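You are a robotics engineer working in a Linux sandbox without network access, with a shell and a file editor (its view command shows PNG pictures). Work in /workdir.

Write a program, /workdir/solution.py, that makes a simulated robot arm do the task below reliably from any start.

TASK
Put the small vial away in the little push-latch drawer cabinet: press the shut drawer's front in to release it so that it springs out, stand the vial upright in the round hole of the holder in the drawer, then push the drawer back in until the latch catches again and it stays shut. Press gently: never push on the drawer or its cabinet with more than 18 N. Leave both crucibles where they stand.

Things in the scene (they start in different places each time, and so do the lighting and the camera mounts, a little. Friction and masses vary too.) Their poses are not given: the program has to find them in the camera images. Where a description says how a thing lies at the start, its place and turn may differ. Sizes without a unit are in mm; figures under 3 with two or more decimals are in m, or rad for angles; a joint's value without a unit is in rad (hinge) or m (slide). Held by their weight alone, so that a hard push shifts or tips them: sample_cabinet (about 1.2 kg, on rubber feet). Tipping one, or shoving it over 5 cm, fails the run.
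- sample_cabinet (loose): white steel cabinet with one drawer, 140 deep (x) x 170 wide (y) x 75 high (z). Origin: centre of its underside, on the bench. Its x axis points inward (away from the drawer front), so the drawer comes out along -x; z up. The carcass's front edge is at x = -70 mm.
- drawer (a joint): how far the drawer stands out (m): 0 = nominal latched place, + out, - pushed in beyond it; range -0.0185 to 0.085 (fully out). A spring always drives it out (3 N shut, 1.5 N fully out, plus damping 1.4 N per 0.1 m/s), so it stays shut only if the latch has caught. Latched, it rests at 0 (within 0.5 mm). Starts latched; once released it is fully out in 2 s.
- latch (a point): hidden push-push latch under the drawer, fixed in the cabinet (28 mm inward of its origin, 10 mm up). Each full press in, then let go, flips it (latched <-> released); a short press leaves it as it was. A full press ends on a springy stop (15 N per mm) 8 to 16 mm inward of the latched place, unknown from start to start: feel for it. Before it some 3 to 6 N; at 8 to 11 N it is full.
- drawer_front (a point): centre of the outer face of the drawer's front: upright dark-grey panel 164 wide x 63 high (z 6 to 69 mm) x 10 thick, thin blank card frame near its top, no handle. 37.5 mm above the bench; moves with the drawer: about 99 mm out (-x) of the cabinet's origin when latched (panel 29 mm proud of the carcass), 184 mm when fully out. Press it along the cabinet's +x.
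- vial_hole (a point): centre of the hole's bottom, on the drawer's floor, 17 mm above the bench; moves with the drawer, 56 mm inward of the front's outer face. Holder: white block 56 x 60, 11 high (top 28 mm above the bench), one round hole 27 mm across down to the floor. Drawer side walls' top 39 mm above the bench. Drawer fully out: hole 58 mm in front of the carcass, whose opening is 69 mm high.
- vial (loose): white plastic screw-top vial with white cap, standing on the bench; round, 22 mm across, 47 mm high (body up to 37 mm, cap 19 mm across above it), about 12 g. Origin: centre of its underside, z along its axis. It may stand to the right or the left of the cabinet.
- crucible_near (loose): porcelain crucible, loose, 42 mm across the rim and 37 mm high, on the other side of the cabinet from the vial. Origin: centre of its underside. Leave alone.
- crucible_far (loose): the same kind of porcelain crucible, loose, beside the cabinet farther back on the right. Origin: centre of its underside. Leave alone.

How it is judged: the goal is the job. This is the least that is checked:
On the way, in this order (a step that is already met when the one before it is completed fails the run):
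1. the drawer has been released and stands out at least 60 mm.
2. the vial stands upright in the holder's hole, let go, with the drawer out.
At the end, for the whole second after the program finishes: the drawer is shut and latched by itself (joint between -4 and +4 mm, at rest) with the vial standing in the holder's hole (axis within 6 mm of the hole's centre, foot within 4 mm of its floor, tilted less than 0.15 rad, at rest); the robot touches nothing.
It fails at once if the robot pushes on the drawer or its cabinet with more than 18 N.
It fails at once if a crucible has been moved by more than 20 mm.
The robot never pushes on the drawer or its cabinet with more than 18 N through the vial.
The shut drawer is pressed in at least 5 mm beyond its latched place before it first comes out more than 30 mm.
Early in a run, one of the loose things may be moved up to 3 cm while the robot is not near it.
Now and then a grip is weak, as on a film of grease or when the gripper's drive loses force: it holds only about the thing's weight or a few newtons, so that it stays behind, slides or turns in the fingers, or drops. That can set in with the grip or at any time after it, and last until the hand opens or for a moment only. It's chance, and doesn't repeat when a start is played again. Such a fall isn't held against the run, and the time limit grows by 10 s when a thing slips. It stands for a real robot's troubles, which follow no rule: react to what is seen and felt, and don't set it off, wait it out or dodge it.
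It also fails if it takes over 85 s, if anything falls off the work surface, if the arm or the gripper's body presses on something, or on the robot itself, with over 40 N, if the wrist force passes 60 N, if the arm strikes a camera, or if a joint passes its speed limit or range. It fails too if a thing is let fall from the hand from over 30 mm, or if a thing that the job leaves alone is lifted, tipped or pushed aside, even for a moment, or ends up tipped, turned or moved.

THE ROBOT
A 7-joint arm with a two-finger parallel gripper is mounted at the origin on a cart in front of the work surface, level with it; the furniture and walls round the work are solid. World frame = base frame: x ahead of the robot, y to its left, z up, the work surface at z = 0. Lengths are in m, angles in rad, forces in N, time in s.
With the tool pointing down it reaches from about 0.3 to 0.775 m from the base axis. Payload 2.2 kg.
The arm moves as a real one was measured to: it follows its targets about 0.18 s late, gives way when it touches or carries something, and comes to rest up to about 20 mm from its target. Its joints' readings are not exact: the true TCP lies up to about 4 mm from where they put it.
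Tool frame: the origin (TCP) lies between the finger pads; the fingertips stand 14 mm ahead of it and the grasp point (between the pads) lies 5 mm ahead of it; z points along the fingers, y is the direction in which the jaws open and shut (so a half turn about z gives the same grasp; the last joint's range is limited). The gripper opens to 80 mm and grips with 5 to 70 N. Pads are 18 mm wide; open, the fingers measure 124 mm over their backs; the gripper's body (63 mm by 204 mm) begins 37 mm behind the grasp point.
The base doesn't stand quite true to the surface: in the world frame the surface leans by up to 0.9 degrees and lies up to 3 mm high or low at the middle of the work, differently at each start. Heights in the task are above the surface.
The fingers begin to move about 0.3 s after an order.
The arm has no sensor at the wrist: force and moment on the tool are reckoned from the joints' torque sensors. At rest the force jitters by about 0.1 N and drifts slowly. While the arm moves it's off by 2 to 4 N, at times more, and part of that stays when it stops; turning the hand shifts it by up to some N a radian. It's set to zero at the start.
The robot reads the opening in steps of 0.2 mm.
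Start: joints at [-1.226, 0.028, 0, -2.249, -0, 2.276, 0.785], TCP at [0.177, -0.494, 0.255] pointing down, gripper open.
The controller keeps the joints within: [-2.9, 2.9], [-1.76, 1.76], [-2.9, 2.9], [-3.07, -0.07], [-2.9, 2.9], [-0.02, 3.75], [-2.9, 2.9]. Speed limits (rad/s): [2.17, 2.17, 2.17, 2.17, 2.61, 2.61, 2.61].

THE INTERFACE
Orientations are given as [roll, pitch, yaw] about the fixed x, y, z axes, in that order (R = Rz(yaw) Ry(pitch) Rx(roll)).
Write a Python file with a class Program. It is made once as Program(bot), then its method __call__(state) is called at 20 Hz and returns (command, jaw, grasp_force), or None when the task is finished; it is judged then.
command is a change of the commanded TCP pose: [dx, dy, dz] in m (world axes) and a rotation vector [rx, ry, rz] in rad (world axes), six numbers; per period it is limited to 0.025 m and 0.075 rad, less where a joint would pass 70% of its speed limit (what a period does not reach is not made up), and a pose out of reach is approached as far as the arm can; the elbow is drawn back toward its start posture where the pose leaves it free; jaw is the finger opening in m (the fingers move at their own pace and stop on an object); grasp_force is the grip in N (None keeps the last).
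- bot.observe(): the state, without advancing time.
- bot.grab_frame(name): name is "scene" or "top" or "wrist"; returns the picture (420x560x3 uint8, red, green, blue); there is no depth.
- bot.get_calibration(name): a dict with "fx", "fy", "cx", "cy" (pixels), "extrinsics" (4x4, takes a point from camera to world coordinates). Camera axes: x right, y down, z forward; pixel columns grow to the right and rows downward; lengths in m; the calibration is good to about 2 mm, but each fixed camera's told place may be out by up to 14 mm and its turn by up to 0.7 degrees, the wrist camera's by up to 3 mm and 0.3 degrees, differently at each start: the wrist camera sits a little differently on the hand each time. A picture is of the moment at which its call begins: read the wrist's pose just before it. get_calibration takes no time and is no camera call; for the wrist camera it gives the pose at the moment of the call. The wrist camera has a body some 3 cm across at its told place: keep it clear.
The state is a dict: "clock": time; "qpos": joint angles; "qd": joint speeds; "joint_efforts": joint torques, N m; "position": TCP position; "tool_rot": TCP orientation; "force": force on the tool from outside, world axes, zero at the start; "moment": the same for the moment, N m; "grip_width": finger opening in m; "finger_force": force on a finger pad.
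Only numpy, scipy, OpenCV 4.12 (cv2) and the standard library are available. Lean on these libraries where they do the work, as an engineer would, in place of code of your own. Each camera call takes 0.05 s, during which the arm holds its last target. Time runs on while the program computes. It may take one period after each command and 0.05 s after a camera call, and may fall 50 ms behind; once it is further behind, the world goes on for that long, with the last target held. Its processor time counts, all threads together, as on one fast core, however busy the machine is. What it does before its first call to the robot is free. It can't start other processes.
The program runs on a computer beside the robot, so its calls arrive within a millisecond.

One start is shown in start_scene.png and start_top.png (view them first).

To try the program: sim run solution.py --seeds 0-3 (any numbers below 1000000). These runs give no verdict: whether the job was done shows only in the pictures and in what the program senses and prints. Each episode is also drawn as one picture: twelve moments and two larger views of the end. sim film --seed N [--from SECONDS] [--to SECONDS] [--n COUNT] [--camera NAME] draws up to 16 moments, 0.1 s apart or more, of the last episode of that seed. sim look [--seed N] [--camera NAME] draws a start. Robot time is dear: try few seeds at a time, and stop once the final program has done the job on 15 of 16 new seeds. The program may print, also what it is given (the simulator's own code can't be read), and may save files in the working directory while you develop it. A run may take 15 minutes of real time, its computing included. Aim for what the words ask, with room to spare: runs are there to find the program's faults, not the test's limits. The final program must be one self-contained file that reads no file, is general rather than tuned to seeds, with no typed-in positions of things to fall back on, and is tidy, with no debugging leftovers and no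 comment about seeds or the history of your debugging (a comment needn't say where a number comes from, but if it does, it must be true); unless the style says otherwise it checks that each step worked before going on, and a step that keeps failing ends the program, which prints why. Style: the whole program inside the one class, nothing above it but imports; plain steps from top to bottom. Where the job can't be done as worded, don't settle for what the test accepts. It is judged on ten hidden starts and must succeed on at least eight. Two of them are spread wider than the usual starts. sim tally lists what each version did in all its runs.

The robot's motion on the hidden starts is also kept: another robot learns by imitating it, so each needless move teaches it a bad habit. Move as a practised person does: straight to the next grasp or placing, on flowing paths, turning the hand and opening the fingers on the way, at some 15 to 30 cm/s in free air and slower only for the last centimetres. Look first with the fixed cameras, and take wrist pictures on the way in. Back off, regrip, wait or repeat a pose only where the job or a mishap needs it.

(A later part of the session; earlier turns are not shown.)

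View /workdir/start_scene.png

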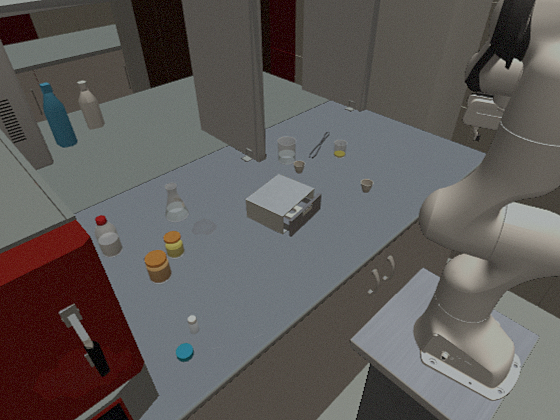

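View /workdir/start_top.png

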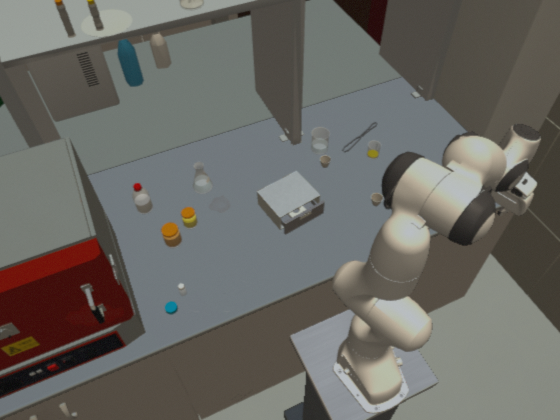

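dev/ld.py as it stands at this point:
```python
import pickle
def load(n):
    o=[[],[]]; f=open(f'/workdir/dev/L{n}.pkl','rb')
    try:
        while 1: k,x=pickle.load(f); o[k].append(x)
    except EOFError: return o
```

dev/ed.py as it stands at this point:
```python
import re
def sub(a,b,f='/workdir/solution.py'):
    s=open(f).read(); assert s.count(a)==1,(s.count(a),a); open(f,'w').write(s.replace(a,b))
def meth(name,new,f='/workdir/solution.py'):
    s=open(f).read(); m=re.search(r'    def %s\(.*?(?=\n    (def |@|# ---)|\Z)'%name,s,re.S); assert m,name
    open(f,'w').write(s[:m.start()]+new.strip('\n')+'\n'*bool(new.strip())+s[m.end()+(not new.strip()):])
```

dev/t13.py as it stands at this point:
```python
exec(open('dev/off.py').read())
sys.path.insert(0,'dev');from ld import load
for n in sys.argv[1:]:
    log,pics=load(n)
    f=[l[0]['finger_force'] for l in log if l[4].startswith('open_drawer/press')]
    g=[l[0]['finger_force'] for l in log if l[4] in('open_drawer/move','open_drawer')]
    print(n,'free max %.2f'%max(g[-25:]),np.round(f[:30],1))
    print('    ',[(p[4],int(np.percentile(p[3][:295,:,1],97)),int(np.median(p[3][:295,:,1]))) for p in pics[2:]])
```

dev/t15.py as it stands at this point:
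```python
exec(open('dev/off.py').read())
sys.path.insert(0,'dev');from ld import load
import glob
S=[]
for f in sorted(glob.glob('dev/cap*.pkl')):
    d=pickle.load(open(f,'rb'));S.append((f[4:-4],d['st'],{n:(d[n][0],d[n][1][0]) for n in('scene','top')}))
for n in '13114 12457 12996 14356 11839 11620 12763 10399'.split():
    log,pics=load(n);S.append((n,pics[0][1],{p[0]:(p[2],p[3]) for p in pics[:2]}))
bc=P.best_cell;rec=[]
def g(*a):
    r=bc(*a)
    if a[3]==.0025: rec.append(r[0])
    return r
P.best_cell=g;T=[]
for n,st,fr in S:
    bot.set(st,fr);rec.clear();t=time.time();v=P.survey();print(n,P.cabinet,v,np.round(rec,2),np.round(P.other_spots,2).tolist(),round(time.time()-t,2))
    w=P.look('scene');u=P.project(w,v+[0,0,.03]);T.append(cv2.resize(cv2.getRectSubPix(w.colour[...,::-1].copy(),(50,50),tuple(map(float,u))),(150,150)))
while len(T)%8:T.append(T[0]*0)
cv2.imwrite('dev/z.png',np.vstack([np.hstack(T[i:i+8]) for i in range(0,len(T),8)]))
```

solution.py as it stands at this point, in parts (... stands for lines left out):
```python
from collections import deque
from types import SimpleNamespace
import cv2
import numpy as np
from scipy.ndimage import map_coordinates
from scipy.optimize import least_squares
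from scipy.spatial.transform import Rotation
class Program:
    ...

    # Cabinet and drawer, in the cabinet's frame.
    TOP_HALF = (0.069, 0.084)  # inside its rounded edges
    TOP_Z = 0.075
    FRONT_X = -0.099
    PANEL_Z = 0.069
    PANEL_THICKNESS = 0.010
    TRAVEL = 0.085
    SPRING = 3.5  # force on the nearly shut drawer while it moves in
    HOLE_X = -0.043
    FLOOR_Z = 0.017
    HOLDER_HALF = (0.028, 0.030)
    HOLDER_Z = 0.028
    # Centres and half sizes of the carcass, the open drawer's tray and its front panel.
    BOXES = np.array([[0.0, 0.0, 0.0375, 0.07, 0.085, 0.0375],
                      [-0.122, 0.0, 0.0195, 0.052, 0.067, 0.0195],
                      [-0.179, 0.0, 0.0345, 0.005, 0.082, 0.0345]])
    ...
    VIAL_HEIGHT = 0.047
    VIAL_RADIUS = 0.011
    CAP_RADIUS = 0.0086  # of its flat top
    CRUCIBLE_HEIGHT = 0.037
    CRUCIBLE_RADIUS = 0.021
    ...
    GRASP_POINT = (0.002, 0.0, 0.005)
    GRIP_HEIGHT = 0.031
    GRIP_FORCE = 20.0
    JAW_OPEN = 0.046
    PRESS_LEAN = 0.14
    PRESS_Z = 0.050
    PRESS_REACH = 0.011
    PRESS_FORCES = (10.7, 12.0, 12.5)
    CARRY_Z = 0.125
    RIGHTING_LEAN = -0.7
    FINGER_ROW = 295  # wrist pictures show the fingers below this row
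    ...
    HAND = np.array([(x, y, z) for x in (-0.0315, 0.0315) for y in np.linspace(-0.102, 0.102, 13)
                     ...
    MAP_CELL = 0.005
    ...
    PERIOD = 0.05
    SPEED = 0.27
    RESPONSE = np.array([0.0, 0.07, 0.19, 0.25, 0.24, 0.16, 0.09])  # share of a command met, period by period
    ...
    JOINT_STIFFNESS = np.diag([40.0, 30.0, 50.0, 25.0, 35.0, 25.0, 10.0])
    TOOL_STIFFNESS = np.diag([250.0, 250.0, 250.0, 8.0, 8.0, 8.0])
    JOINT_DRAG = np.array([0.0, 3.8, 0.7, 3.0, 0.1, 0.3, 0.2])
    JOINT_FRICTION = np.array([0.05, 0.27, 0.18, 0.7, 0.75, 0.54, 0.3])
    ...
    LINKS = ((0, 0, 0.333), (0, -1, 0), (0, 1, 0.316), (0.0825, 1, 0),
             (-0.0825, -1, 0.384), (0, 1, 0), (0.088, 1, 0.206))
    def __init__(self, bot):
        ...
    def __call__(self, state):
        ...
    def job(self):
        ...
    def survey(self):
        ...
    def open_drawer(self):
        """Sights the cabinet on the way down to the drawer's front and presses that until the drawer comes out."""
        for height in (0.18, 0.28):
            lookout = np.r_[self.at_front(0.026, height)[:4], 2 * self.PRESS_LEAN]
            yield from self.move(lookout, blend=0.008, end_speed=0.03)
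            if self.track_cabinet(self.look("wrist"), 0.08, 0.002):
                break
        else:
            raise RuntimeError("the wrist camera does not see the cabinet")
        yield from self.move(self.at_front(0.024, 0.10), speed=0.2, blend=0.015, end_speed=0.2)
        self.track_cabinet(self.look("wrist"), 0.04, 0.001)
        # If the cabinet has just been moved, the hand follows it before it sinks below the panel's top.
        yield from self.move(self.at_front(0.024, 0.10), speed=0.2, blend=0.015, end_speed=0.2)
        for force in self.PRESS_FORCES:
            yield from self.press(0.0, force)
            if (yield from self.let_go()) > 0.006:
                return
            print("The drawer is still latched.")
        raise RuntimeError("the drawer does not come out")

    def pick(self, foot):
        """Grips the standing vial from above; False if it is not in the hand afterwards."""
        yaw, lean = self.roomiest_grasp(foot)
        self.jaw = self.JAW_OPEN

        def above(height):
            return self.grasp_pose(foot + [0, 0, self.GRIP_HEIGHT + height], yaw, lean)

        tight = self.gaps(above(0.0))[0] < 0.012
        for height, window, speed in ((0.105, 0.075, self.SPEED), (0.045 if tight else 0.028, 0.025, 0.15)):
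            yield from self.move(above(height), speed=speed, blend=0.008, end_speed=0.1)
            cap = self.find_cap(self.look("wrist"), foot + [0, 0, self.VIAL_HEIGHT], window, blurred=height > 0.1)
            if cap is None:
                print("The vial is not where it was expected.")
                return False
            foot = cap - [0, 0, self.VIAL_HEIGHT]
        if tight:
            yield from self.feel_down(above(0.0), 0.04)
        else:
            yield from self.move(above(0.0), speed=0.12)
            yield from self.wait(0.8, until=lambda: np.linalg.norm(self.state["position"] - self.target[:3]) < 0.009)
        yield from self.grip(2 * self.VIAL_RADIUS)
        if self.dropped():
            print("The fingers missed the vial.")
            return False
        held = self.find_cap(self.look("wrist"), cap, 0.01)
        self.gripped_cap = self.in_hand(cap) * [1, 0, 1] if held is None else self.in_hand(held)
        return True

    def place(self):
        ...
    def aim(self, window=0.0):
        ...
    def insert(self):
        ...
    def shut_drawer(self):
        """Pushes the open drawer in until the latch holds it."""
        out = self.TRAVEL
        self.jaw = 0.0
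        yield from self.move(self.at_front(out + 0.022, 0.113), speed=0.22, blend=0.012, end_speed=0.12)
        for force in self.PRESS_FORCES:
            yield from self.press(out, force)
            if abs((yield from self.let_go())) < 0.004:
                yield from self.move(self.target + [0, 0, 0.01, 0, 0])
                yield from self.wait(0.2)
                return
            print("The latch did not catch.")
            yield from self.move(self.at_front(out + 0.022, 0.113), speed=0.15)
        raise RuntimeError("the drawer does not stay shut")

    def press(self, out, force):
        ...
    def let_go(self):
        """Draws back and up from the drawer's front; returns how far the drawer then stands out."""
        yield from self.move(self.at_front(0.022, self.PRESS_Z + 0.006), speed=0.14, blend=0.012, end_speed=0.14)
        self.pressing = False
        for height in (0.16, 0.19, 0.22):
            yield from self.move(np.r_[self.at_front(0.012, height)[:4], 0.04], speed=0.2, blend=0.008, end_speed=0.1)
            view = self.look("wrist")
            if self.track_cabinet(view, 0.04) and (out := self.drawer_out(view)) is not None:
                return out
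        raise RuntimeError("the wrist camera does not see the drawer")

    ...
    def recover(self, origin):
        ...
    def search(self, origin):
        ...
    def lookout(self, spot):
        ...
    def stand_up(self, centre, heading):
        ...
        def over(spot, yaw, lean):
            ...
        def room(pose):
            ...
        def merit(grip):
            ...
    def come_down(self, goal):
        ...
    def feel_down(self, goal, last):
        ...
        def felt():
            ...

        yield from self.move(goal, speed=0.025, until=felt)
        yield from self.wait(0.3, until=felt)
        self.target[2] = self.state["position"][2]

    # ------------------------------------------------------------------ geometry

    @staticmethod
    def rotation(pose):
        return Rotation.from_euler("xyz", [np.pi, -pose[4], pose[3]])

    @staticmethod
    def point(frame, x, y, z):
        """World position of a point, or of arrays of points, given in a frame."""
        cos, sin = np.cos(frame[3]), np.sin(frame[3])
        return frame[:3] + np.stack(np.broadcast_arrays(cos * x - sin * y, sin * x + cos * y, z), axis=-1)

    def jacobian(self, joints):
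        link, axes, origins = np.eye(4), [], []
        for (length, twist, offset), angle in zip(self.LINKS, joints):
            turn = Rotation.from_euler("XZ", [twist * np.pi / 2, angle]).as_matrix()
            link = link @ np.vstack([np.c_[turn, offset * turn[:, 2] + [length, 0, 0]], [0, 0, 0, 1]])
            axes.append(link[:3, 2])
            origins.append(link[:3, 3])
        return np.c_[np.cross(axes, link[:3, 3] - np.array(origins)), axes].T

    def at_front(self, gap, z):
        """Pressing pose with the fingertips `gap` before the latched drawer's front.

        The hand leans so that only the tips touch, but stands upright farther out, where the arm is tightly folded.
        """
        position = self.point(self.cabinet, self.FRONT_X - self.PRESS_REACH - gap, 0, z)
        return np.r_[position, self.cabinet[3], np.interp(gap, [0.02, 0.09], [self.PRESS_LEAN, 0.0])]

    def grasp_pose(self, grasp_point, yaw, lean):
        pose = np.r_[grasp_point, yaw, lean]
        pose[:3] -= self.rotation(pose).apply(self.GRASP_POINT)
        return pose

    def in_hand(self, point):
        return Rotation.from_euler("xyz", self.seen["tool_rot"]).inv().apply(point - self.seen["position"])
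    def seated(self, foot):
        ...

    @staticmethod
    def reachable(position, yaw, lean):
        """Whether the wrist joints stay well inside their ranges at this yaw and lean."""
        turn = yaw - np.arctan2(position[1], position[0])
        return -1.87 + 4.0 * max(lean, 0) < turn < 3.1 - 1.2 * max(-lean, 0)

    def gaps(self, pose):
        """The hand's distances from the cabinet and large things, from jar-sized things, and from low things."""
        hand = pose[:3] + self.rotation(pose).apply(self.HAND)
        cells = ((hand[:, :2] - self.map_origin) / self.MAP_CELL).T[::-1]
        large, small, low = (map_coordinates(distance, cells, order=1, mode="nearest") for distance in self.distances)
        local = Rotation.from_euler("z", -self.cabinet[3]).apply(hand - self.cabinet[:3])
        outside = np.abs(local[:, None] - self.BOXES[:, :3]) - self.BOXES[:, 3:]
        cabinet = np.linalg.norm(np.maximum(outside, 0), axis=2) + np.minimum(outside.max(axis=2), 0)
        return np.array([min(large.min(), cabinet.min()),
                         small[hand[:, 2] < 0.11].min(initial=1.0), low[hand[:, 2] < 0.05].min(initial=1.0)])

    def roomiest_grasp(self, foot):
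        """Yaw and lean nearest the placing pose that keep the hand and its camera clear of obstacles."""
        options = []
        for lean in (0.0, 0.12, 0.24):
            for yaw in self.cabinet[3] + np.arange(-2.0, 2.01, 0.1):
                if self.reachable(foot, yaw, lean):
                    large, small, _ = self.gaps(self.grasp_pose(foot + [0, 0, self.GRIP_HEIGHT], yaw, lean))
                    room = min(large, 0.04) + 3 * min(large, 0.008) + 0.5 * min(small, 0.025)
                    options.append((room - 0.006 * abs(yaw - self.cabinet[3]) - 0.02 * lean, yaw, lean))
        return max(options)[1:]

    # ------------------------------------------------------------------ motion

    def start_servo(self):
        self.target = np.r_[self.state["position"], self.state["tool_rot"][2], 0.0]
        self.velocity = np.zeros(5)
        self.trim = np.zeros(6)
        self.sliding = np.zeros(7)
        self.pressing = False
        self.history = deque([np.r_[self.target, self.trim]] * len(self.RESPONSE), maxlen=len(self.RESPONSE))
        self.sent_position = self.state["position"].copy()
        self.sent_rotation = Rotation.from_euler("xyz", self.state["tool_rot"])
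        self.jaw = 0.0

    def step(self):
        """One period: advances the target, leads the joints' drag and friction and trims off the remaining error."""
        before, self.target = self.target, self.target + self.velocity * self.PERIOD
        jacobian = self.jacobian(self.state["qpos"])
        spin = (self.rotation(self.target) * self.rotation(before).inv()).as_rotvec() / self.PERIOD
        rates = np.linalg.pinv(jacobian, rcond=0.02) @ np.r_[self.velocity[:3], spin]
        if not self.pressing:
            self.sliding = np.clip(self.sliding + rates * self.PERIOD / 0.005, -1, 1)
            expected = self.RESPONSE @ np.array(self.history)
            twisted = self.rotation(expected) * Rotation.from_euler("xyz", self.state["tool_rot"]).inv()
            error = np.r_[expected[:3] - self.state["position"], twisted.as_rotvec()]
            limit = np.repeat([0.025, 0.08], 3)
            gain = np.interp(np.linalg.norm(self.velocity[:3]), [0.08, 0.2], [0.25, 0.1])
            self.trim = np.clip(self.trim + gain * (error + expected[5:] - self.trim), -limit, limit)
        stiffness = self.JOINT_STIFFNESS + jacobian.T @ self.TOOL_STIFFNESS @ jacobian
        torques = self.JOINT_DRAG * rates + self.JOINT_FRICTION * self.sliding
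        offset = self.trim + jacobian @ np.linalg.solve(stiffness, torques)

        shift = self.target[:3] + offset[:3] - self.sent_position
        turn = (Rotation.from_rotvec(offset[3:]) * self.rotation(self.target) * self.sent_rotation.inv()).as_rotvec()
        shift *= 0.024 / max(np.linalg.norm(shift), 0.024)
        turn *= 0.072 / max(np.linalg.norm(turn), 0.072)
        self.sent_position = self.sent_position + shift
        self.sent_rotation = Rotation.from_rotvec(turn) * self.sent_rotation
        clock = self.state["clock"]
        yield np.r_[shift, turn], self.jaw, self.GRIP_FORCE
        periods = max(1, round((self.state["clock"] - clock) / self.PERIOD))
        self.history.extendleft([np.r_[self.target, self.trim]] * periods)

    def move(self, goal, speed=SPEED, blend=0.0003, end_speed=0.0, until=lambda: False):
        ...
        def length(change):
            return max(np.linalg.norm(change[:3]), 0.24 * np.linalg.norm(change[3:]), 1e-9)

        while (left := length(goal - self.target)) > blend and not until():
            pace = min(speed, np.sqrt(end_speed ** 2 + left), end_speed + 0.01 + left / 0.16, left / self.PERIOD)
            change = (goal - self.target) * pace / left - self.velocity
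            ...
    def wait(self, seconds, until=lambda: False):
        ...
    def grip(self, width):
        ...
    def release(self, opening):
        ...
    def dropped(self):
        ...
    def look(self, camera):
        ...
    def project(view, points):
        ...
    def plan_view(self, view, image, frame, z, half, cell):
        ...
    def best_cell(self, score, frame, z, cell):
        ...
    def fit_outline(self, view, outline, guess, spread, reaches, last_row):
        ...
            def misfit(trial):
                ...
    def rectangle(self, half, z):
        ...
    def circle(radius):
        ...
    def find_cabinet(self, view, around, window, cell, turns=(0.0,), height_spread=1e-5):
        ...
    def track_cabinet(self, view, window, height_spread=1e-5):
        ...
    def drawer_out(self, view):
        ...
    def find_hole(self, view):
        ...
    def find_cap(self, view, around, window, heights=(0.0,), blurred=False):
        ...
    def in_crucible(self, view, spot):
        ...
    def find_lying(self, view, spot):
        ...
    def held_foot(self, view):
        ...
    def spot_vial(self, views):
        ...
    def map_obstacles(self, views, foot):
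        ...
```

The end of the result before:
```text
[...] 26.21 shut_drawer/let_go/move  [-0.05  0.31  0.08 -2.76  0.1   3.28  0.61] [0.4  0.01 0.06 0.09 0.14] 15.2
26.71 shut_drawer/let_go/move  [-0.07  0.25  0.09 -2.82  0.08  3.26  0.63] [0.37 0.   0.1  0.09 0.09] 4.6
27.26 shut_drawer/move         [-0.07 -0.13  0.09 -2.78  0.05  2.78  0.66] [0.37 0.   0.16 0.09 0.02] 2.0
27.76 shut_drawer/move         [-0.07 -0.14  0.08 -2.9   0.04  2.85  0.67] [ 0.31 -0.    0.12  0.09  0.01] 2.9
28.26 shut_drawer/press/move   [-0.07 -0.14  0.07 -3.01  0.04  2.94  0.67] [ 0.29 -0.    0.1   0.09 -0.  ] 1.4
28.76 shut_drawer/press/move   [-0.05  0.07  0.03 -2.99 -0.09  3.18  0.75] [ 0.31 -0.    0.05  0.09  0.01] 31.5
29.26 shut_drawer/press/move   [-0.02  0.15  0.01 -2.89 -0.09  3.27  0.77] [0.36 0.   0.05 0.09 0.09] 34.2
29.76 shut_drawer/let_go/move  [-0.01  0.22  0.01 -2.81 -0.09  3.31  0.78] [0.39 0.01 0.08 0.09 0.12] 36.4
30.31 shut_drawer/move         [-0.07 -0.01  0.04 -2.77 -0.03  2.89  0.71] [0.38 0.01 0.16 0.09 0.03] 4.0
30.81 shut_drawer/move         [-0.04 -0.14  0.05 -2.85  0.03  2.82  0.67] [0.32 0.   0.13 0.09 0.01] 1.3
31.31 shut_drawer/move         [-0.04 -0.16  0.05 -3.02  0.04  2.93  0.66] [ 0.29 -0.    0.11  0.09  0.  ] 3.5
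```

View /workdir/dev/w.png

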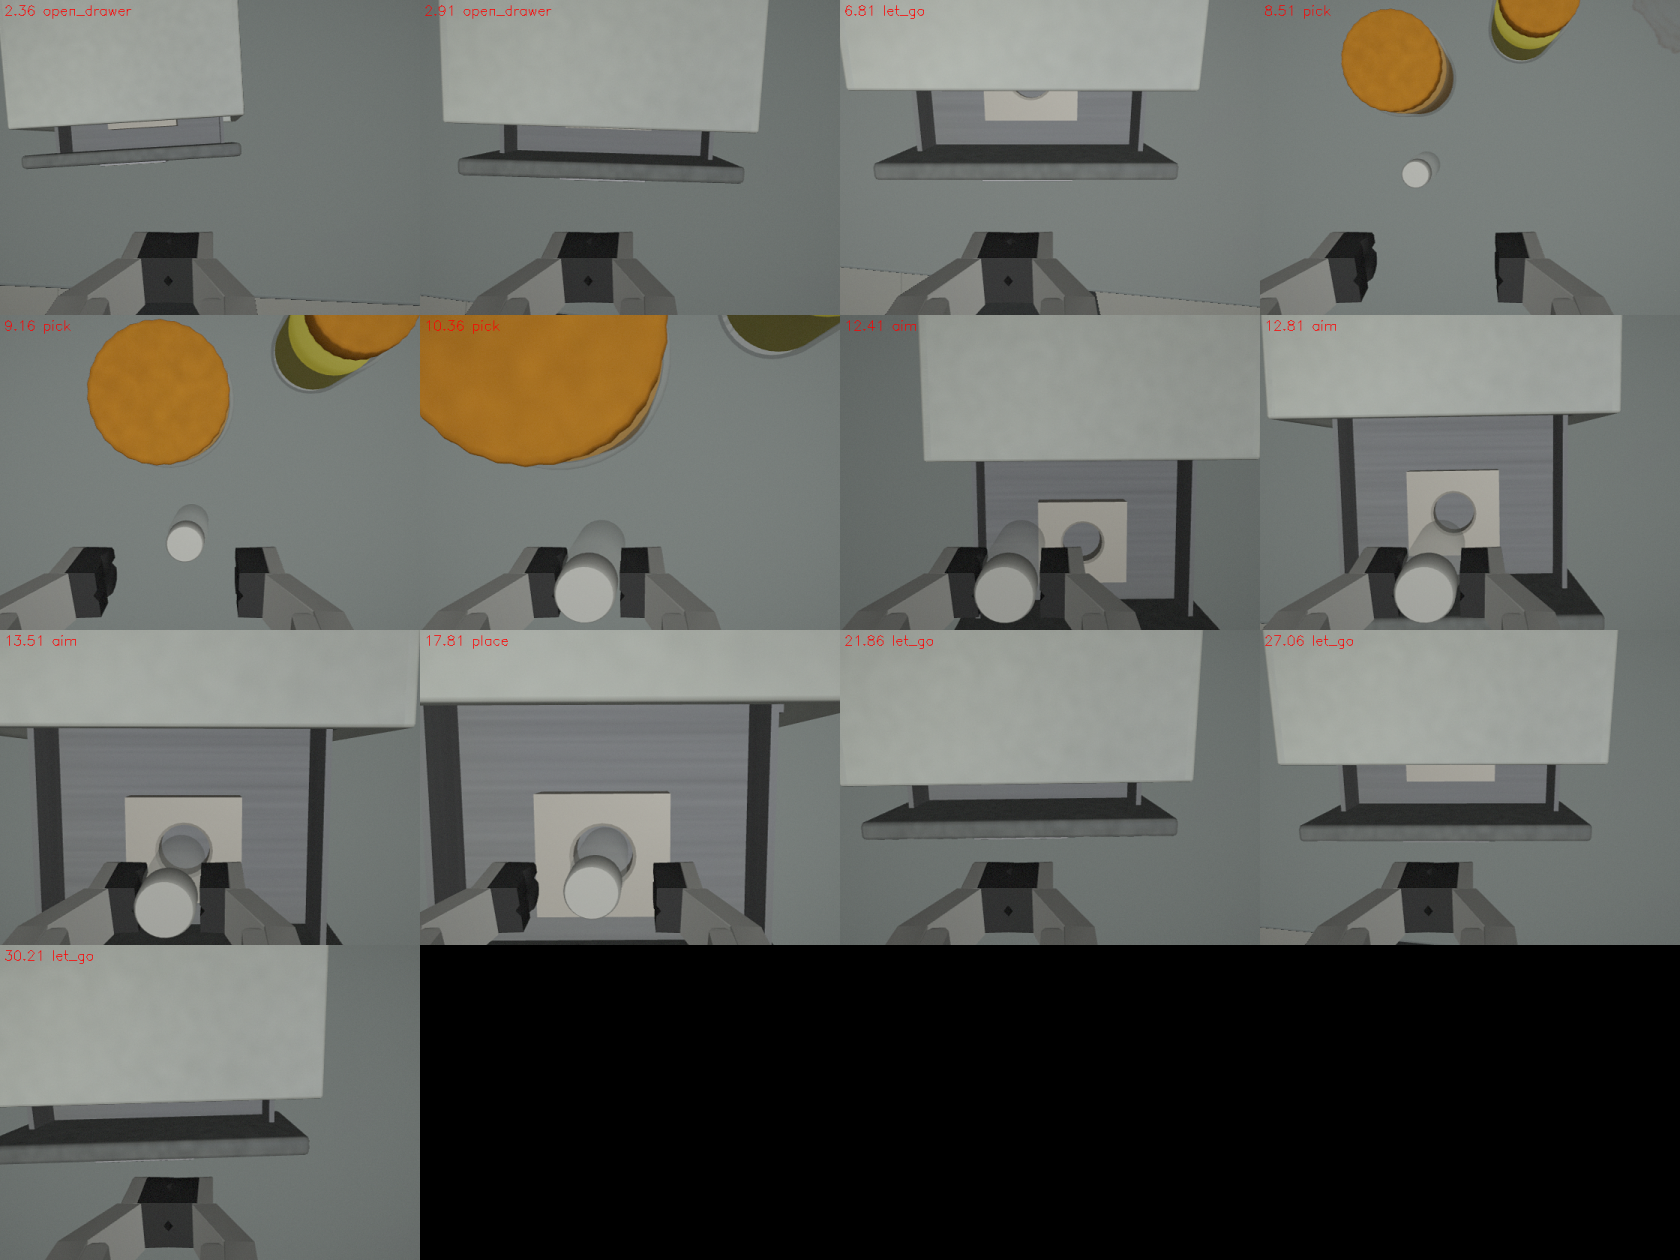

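```bash
cd /workdir; cat > dev/ik3.py <<'E'
exec(open('dev/off.py').read())
from scipy.optimize import least_squares
from scipy.spatial.transform import Rotation as R
def fk(q):
    link=np.eye(4)
    for (l,t,o),a in zip(P.LINKS,q):
        turn=R.from_euler("XZ",[t*np.pi/2,a]).as_matrix();link=link@np.vstack([np.c_[turn,o*turn[:,2]+[l,0,0]],[0,0,0,1]])
    return link
def ik(r,z,lean):
    def f(x):
        T=fk([0,x[0],0,x[1],0,x[2],.785]);return [T[0,3]-r,T[2,3]-z,np.arctan2(T[0,2],-T[2,2])-lean]
    return least_squares(f,[.2,-2.6,2.8]).x
for z in(.05,.113):
  print('z',z)
  for r in(.26,.28,.3,.33,.36,.39,.42,.45,.48,.52):
    print(r,' '.join('%5.2f:%5.2f/%4.2f'%(l,*ik(r,z,l)[1:]) for l in(-.24,-.16,-.08,0,.08,.14,.24)))
sys.path.insert(0,'dev');from ld import load
for n in '13114 12457 12996 14356 11839 11620 12763 10399 13407 11571 10752 14560'.split():
    log,pics=load(n);q=np.array([l[0]['qpos'] for l in log]);i=q[:,5].argmax()
    e=np.array([np.linalg.norm(l[2][:3]-l[0]['position']) for l in log if 'press' not in l[4] and 'let_go' not in l[4]])
    print(n,'q6max %.2f'%q[i,5],log[i][4],log[i][1],'q4min %.2f'%q[:,3].min(),'q5 %.2f'%abs(q[:,4]).max(),'err',np.percentile(e,[90,99,100]))
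log,pics=load('12616');bot.set(pics[0][1],{p[0]:(p[2],p[3]) for p in pics[:2]});v=P.survey();print(v)
for lean in(0,.12,.24): print(lean,[(round(y,1),*np.round(P.gaps(P.grasp_pose(v+[0,0,.031],y,lean))[:2]*1000).astype(int).tolist()) for y in np.arange(-1.5,3.6,.3).tolist() if P.reachable(v,y,lean)])
E
python3 dev/ik3.py
```

```text
z 0.05
0.26 -0.24:-2.98/2.79 -0.16:-3.03/2.91 -0.08:-3.07/3.04  0.00:-3.11/3.18  0.08:-3.15/3.33  0.14:-3.17/3.45  0.24:-3.19/3.67
0.28 -0.24:-2.92/2.77 -0.16:-2.97/2.88 -0.08:-3.01/3.01  0.00:-3.05/3.14  0.08:-3.09/3.29  0.14:-3.11/3.40  0.24:-3.14/3.61
0.3 -0.24:-2.86/2.74 -0.16:-2.91/2.86 -0.08:-2.95/2.98  0.00:-3.00/3.11  0.08:-3.03/3.25  0.14:-3.06/3.36  0.24:-3.09/3.56
0.33 -0.24:-2.77/2.70 -0.16:-2.82/2.81 -0.08:-2.87/2.94  0.00:-2.91/3.06  0.08:-2.95/3.20  0.14:-2.97/3.31  0.24:-3.01/3.49
0.36 -0.24:-2.67/2.65 -0.16:-2.73/2.77 -0.08:-2.78/2.89  0.00:-2.82/3.02  0.08:-2.86/3.15  0.14:-2.89/3.25  0.24:-2.93/3.43
0.39 -0.24:-2.58/2.61 -0.16:-2.63/2.73 -0.08:-2.68/2.85  0.00:-2.73/2.97  0.08:-2.77/3.10  0.14:-2.80/3.20  0.24:-2.84/3.37
0.42 -0.24:-2.48/2.57 -0.16:-2.54/2.68 -0.08:-2.59/2.80  0.00:-2.64/2.92  0.08:-2.68/3.05  0.14:-2.71/3.15  0.24:-2.75/3.32
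0.45 -0.24:-2.38/2.52 -0.16:-2.44/2.63 -0.08:-2.49/2.75  0.00:-2.54/2.87  0.08:-2.59/3.00  0.14:-2.62/3.10  0.24:-2.67/3.26
0.48 -0.24:-2.28/2.47 -0.16:-2.34/2.59 -0.08:-2.39/2.70  0.00:-2.44/2.83  0.08:-2.49/2.95  0.14:-2.52/3.05  0.24:-2.57/3.21
0.52 -0.24:-2.13/2.40 -0.16:-2.19/2.52 -0.08:-2.25/2.64  0.00:-2.31/2.76  0.08:-2.36/2.88  0.14:-2.39/2.98  0.24:-2.44/3.14
z 0.113
0.26 -0.24:-3.00/2.52 -0.16:-3.06/2.62 -0.08:-3.11/2.72  0.00:-3.16/2.83  0.08:-3.21/2.95  0.14:-3.24/3.04  0.24:-3.29/3.23
0.28 -0.24:-2.94/2.52 -0.16:-3.00/2.62 -0.08:-3.05/2.72  0.00:-3.10/2.83  0.08:-3.15/2.95  0.14:-3.18/3.05  0.24:-3.23/3.23
0.3 -0.24:-2.88/2.51 -0.16:-2.93/2.61 -0.08:-2.99/2.72  0.00:-3.04/2.83  0.08:-3.08/2.95  0.14:-3.12/3.05  0.24:-3.17/3.23
0.33 -0.24:-2.79/2.49 -0.16:-2.84/2.60 -0.08:-2.89/2.70  0.00:-2.95/2.82  0.08:-2.99/2.94  0.14:-3.03/3.04  0.24:-3.08/3.21
0.36 -0.24:-2.69/2.47 -0.16:-2.75/2.57 -0.08:-2.80/2.68  0.00:-2.85/2.80  0.08:-2.90/2.92  0.14:-2.94/3.01  0.24:-2.99/3.18
0.39 -0.24:-2.60/2.44 -0.16:-2.65/2.55 -0.08:-2.71/2.66  0.00:-2.76/2.77  0.08:-2.81/2.89  0.14:-2.84/2.99  0.24:-2.89/3.15
0.42 -0.24:-2.50/2.41 -0.16:-2.56/2.52 -0.08:-2.61/2.63  0.00:-2.66/2.75  0.08:-2.71/2.87  0.14:-2.75/2.96  0.24:-2.80/3.12
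0.45 -0.24:-2.40/2.37 -0.16:-2.46/2.48 -0.08:-2.51/2.60  0.00:-2.57/2.71  0.08:-2.62/2.83  0.14:-2.66/2.92  0.24:-2.71/3.08
0.48 -0.24:-2.29/2.33 -0.16:-2.35/2.45 -0.08:-2.41/2.56  0.00:-2.47/2.68  0.08:-2.52/2.80  0.14:-2.56/2.89  0.24:-2.61/3.05
0.52 -0.24:-2.14/2.28 -0.16:-2.21/2.39 -0.08:-2.27/2.51  0.00:-2.33/2.62  0.08:-2.39/2.74  0.14:-2.42/2.84  0.24:-2.48/2.99
13114 q6max 3.15 open_drawer/press [ 0.4181 -0.0163  0.0507  0.1469  0.1398] q4min -3.00 q5 0.41 err [0.0072 0.0124 0.013 ]
12457 q6max 2.95 open_drawer/press [ 0.5334 -0.0293  0.0506  0.1419  0.1396] q4min -2.70 q5 0.16 err [0.008  0.0107 0.0112]
12996 q6max 3.04 shut_drawer/press [ 0.4811 -0.0727  0.0508 -0.2362  0.1397] q4min -2.81 q5 0.29 err [0.0069 0.0102 0.0105]
14356 q6max 2.94 shut_drawer/press [ 0.5432 -0.0345  0.0457 -0.3137  0.1393] q4min -2.72 q5 0.42 err [0.0069 0.0094 0.0103]
11839 q6max 3.24 place/move [ 0.4422  0.0109  0.073  -0.2059  0.24  ] q4min -2.89 q5 0.54 err [0.0078 0.0098 0.0104]
11620 q6max 2.96 shut_drawer/press [ 0.5179  0.0612  0.0522 -0.1715  0.1395] q4min -2.83 q5 0.52 err [0.0069 0.0095 0.0097]
12763 q6max 3.04 open_drawer/press [ 0.4528 -0.1385  0.0541  0.0748  0.1398] q4min -2.82 q5 0.44 err [0.0066 0.0093 0.0106]
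10399 q6max 3.05 shut_drawer/press [ 0.4755 -0.0188  0.0471 -0.3125  0.1393] q4min -2.85 q5 0.53 err [0.0071 0.0101 0.0108]
13407 q6max 2.96 shut_drawer/press [ 0.4964  0.1233  0.0505 -0.273   0.1395] q4min -2.88 q5 0.71 err [0.0089 0.0117 0.0122]
11571 q6max 2.92 shut_drawer/press [ 0.5515 -0.0119  0.0484 -0.1577  0.1394] q4min -2.71 q5 0.34 err [0.0071 0.0091 0.0101]
10752 q6max 2.87 recover/stand_up/release/wait [ 0.452  -0.189   0.02   -1.9416  0.    ] q4min -2.72 q5 0.97 err [0.0061 0.0093 0.0108]
14560 q6max 3.03 shut_drawer/press [ 0.4692  0.092   0.0532 -0.1875  0.1398] q4min -2.97 q5 0.76 err [0.0083 0.0116 0.0127]
[0.5575 0.3575 0.    ]
0 [(-1.2, 114, -10), (-0.9, 93, -23), (-0.6, 80, -8), (-0.3, 75, 9), (0.0, 80, 6), (0.3, 76, -13), (0.6, 82, -13), (0.9, 96, -8), (1.2, 114, -15), (1.5, 103, -20), (1.8, 101, -2), (2.1, 106, -17), (2.4, 89, -19), (2.7, 78, -4), (3.0, 77, 13), (3.3, 76, 20)]
0.12 [(-0.6, 74, -5), (-0.3, 73, 14), (0.0, 80, 6), (0.3, 78, -5), (0.6, 84, -6), (0.9, 100, -15), (1.2, 122, -11), (1.5, 113, -21), (1.8, 111, -12), (2.1, 110, -13), (2.4, 92, -19), (2.7, 80, -12), (3.0, 78, 4), (3.3, 75, 11)]
0.24 [(-0.3, 70, 19), (0.0, 80, 33), (0.3, 79, 31), (0.6, 87, 8), (0.9, 104, -15), (1.2, 127, -6), (1.5, 125, -21), (1.8, 122, -12), (2.1, 114, -10), (2.4, 95, -19), (2.7, 82, -20), (3.0, 79, -7), (3.3, 75, 1)]
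```

```bash
cd /workdir; cp solution.py dev/keep/s_pre_sing.py; cat > dev/e15.py <<'E'
from ed import *
meth('at_front','''
    def at_front(self, gap, z):
        """Pressing pose with the fingertips `gap` before the latched drawer's front.

        The hand leans so that only the tips touch; near the base it does so only for the last stretch.
        """
        position = self.point(self.cabinet, self.FRONT_X - self.PRESS_REACH - gap, 0, z)
        least = np.interp(gap, [0.005, 0.05], [0.10, -0.24])
        return np.r_[position, self.cabinet[3], np.clip(self.lean_limit(position), least, self.PRESS_LEAN)]
''')
sub('''    def gaps(self, pose):''','''    @staticmethod
    def lean_limit(position):
        """The most a low hand may lean outward: more brings the wrist's singular posture or the elbow's limit."""
        return np.interp(np.hypot(*position[:2]), [0.26, 0.34, 0.58], [-0.24, 0.0, 0.24])

    def gaps(self, pose):''')
meth('roomiest_grasp','''
    def roomiest_grasp(self, foot):
        """Yaw and lean nearest the placing pose that keep the hand and its camera clear of obstacles."""
        options = []
        for lean in (0.0, 0.08, 0.16, 0.24):
            strain = max(lean - min(self.lean_limit(foot), self.lean_limit(self.hole)), 0.0)
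            for yaw in self.cabinet[3] + np.arange(-2.0, 3.21, 0.1):
                if self.reachable(foot, yaw, lean):
                    large, small, _ = self.gaps(self.grasp_pose(foot + [0, 0, self.GRIP_HEIGHT], yaw, lean))
                    room = min(large, 0.04) + 0.5 * min(small, 0.025) + 3 * min(large, 0.008) + 2 * min(small, 0.005)
                    options.append((room - 0.006 * abs(yaw - self.cabinet[3]) - 0.02 * lean - 0.2 * strain, yaw, lean))
        return max(options)[1:]
''')
sub('''            limit = np.repeat([0.025, 0.08], 3)
''','''            self.astray = np.linalg.norm(error[:3])
            # The trim may outgrow its usual bounds only in free air, to make up for commands the arm could not follow.
            growth = 1.1 if np.linalg.norm(self.state["force"]) < 9.0 else 1.0
            limit = np.maximum(np.repeat([0.025, 0.08], 3), growth * np.abs(self.trim))
''')
sub("        self.pressing = False\n        self.history","        self.astray = 0.0\n        self.pressing = False\n        self.history")
sub('''            change = (goal - self.target) * pace''','''            pace *= np.interp(self.astray, [0.02, 0.03], [1.0, 0.2])  # waits for an arm that is off its path
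            change = (goal - self.target) * pace''')
sub("            if abs((yield from self.let_go())) < 0.004:","            if (yield from self.let_go()) < self.RELEASED:")
sub("(yield from self.let_go()) > 0.006","(yield from self.let_go()) > self.RELEASED")
sub("    TRAVEL = 0.085\n","    TRAVEL = 0.085\n    RELEASED = 0.006  # a drawer that follows the fingers out this far is not latched\n")
sub('''        for force in self.PRESS_FORCES:
            yield from self.press(out, force)''','''        for force in self.PRESS_FORCES:
            yield from self.move(self.at_front(out + 0.022, 0.113), speed=0.22, blend=0.012, end_speed=0.12)
            yield from self.press(out, force)''')
sub('''        self.jaw = 0.0
        yield from self.move(self.at_front(out + 0.022, 0.113), speed=0.22, blend=0.012, end_speed=0.12)
''','''        self.jaw = 0.0
''')
sub('''            yield from self.move(self.at_front(out + 0.022, 0.113), speed=0.15)
''','')
E
cd dev; python3 e15.py; cd ..; awk 'length>120{print NR": "length}' solution.py
cat > dev/t19.py <<'E'
exec(open('dev/t15.py').read().split('bc=P.best_cell')[0])
log,pics=load('12616');S.append(('202',pics[0][1],{p[0]:(p[2],p[3]) for p in pics[:2]}))
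for n,st,fr in S:
    bot.set(st,fr);v=P.survey();P.hole=P.point(P.cabinet,-.128,0,.017);t=time.time();y,l=P.roomiest_grasp(v);t=time.time()-t
    print(n,v[:2],'r %.2f'%np.hypot(*P.hole[:2]),'turn %.1f'%(y-P.cabinet[3]),l,np.round(P.gaps(P.grasp_pose(v+[0,0,.031],y,l))*1000),round(t,3))
E
python3 dev/t19.py
```

```text
cap0 [ 0.6025 -0.39  ] r 0.50 turn 0.0 0.0 [ 60. 234.  28.] 0.014
cap1 [0.495 0.425] r 0.49 turn -0.8 0.0 [41. 41. 65.] 0.012
cap10 [0.3475 0.2838] r 0.53 turn 0.0 0.0 [ 61.  74. 116.] 0.013
cap11 [0.395  0.3087] r 0.45 turn 0.0 0.0 [112. 112. 100.] 0.014
cap12 [ 0.45 -0.26] r 0.55 turn 0.0 0.0 [174. 126.  19.] 0.015
cap13 [ 0.55   -0.3425] r 0.45 turn 0.0 0.0 [ 93. 230.  13.] 0.014
cap14 [ 0.4925 -0.2263] r 0.51 turn 0.0 0.0 [ 59. 121. 137.] 0.014
cap15 [0.3862 0.3013] r 0.50 turn 0.0 0.0 [128. 128.  78.] 0.013
cap16 [ 0.455 -0.44 ] r 0.52 turn 0.0 0.0 [320. 169.  10.] 0.014
cap17 [ 0.59  -0.375] r 0.51 turn 0.0 0.0 [221. 272.  18.] 0.014
cap18 [0.4113 0.3838] r 0.49 turn 0.0 0.0 [57. 55. 20.] 0.013
cap19 [0.4263 0.2238] r 0.55 turn 0.0 0.0 [106. 134. 170.] 0.015
cap2 [0.4337 0.46  ] r 0.44 turn 1.1 0.08 [25. 19.  7.] 0.014
cap20 [0.5188 0.285 ] r 0.49 turn 0.0 0.0 [137.  57.  62.] 0.014
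cap21 [ 0.435  -0.2438] r 0.49 turn -0.1 0.0 [ 40. 114. 125.] 0.015
cap3 [ 0.4337 -0.2888] r 0.55 turn 0.0 0.0 [204. 106. 130.] 0.015
cap4 [ 0.4213 -0.2525] r 0.53 turn 0.0 0.0 [ 75.  90. 110.] 0.015
cap5 [0.5225 0.3063] r 0.57 turn 0.1 0.0 [132.  24.  68.] 0.014
cap6 [ 0.5088 -0.3925] r 0.55 turn 0.0 0.0 [237. 200.  20.] 0.015
cap7 [0.39   0.3375] r 0.43 turn 0.0 0.0 [ 52. 101.  47.] 0.013
cap8 [0.38 0.33] r 0.42 turn 0.0 0.0 [93. 99. 64.] 0.013
cap9 [0.57   0.3087] r 0.54 turn 0.8 0.08 [109.   7.  27.] 0.013
13114 [ 0.41  -0.395] r 0.41 turn 0.0 0.0 [120.  80.  66.] 0.014
12457 [0.5413 0.4413] r 0.53 turn -1.3 0.0 [26. 19. 27.] 0.014
12996 [ 0.53   -0.3575] r 0.48 turn 0.0 0.0 [ 77. 258.  18.] 0.015
14356 [ 0.5325 -0.3712] r 0.52 turn 0.0 0.0 [143. 204.  23.] 0.015
11839 [0.5875 0.2688] r 0.44 turn 1.4 0.0 [147.   5.  18.] 0.013
11620 [ 0.6125 -0.2112] r 0.51 turn 0.0 0.0 [ 92. 179.  79.] 0.015
12763 [0.4513 0.3912] r 0.43 turn 0.6 0.0 [41. 41. 26.] 0.014
10399 [ 0.46  -0.375] r 0.45 turn 0.0 0.0 [128. 118. 123.] 0.015
202 [0.5575 0.3575] r 0.41 turn -0.3 0.0 [76. 14. 27.] 0.014
```

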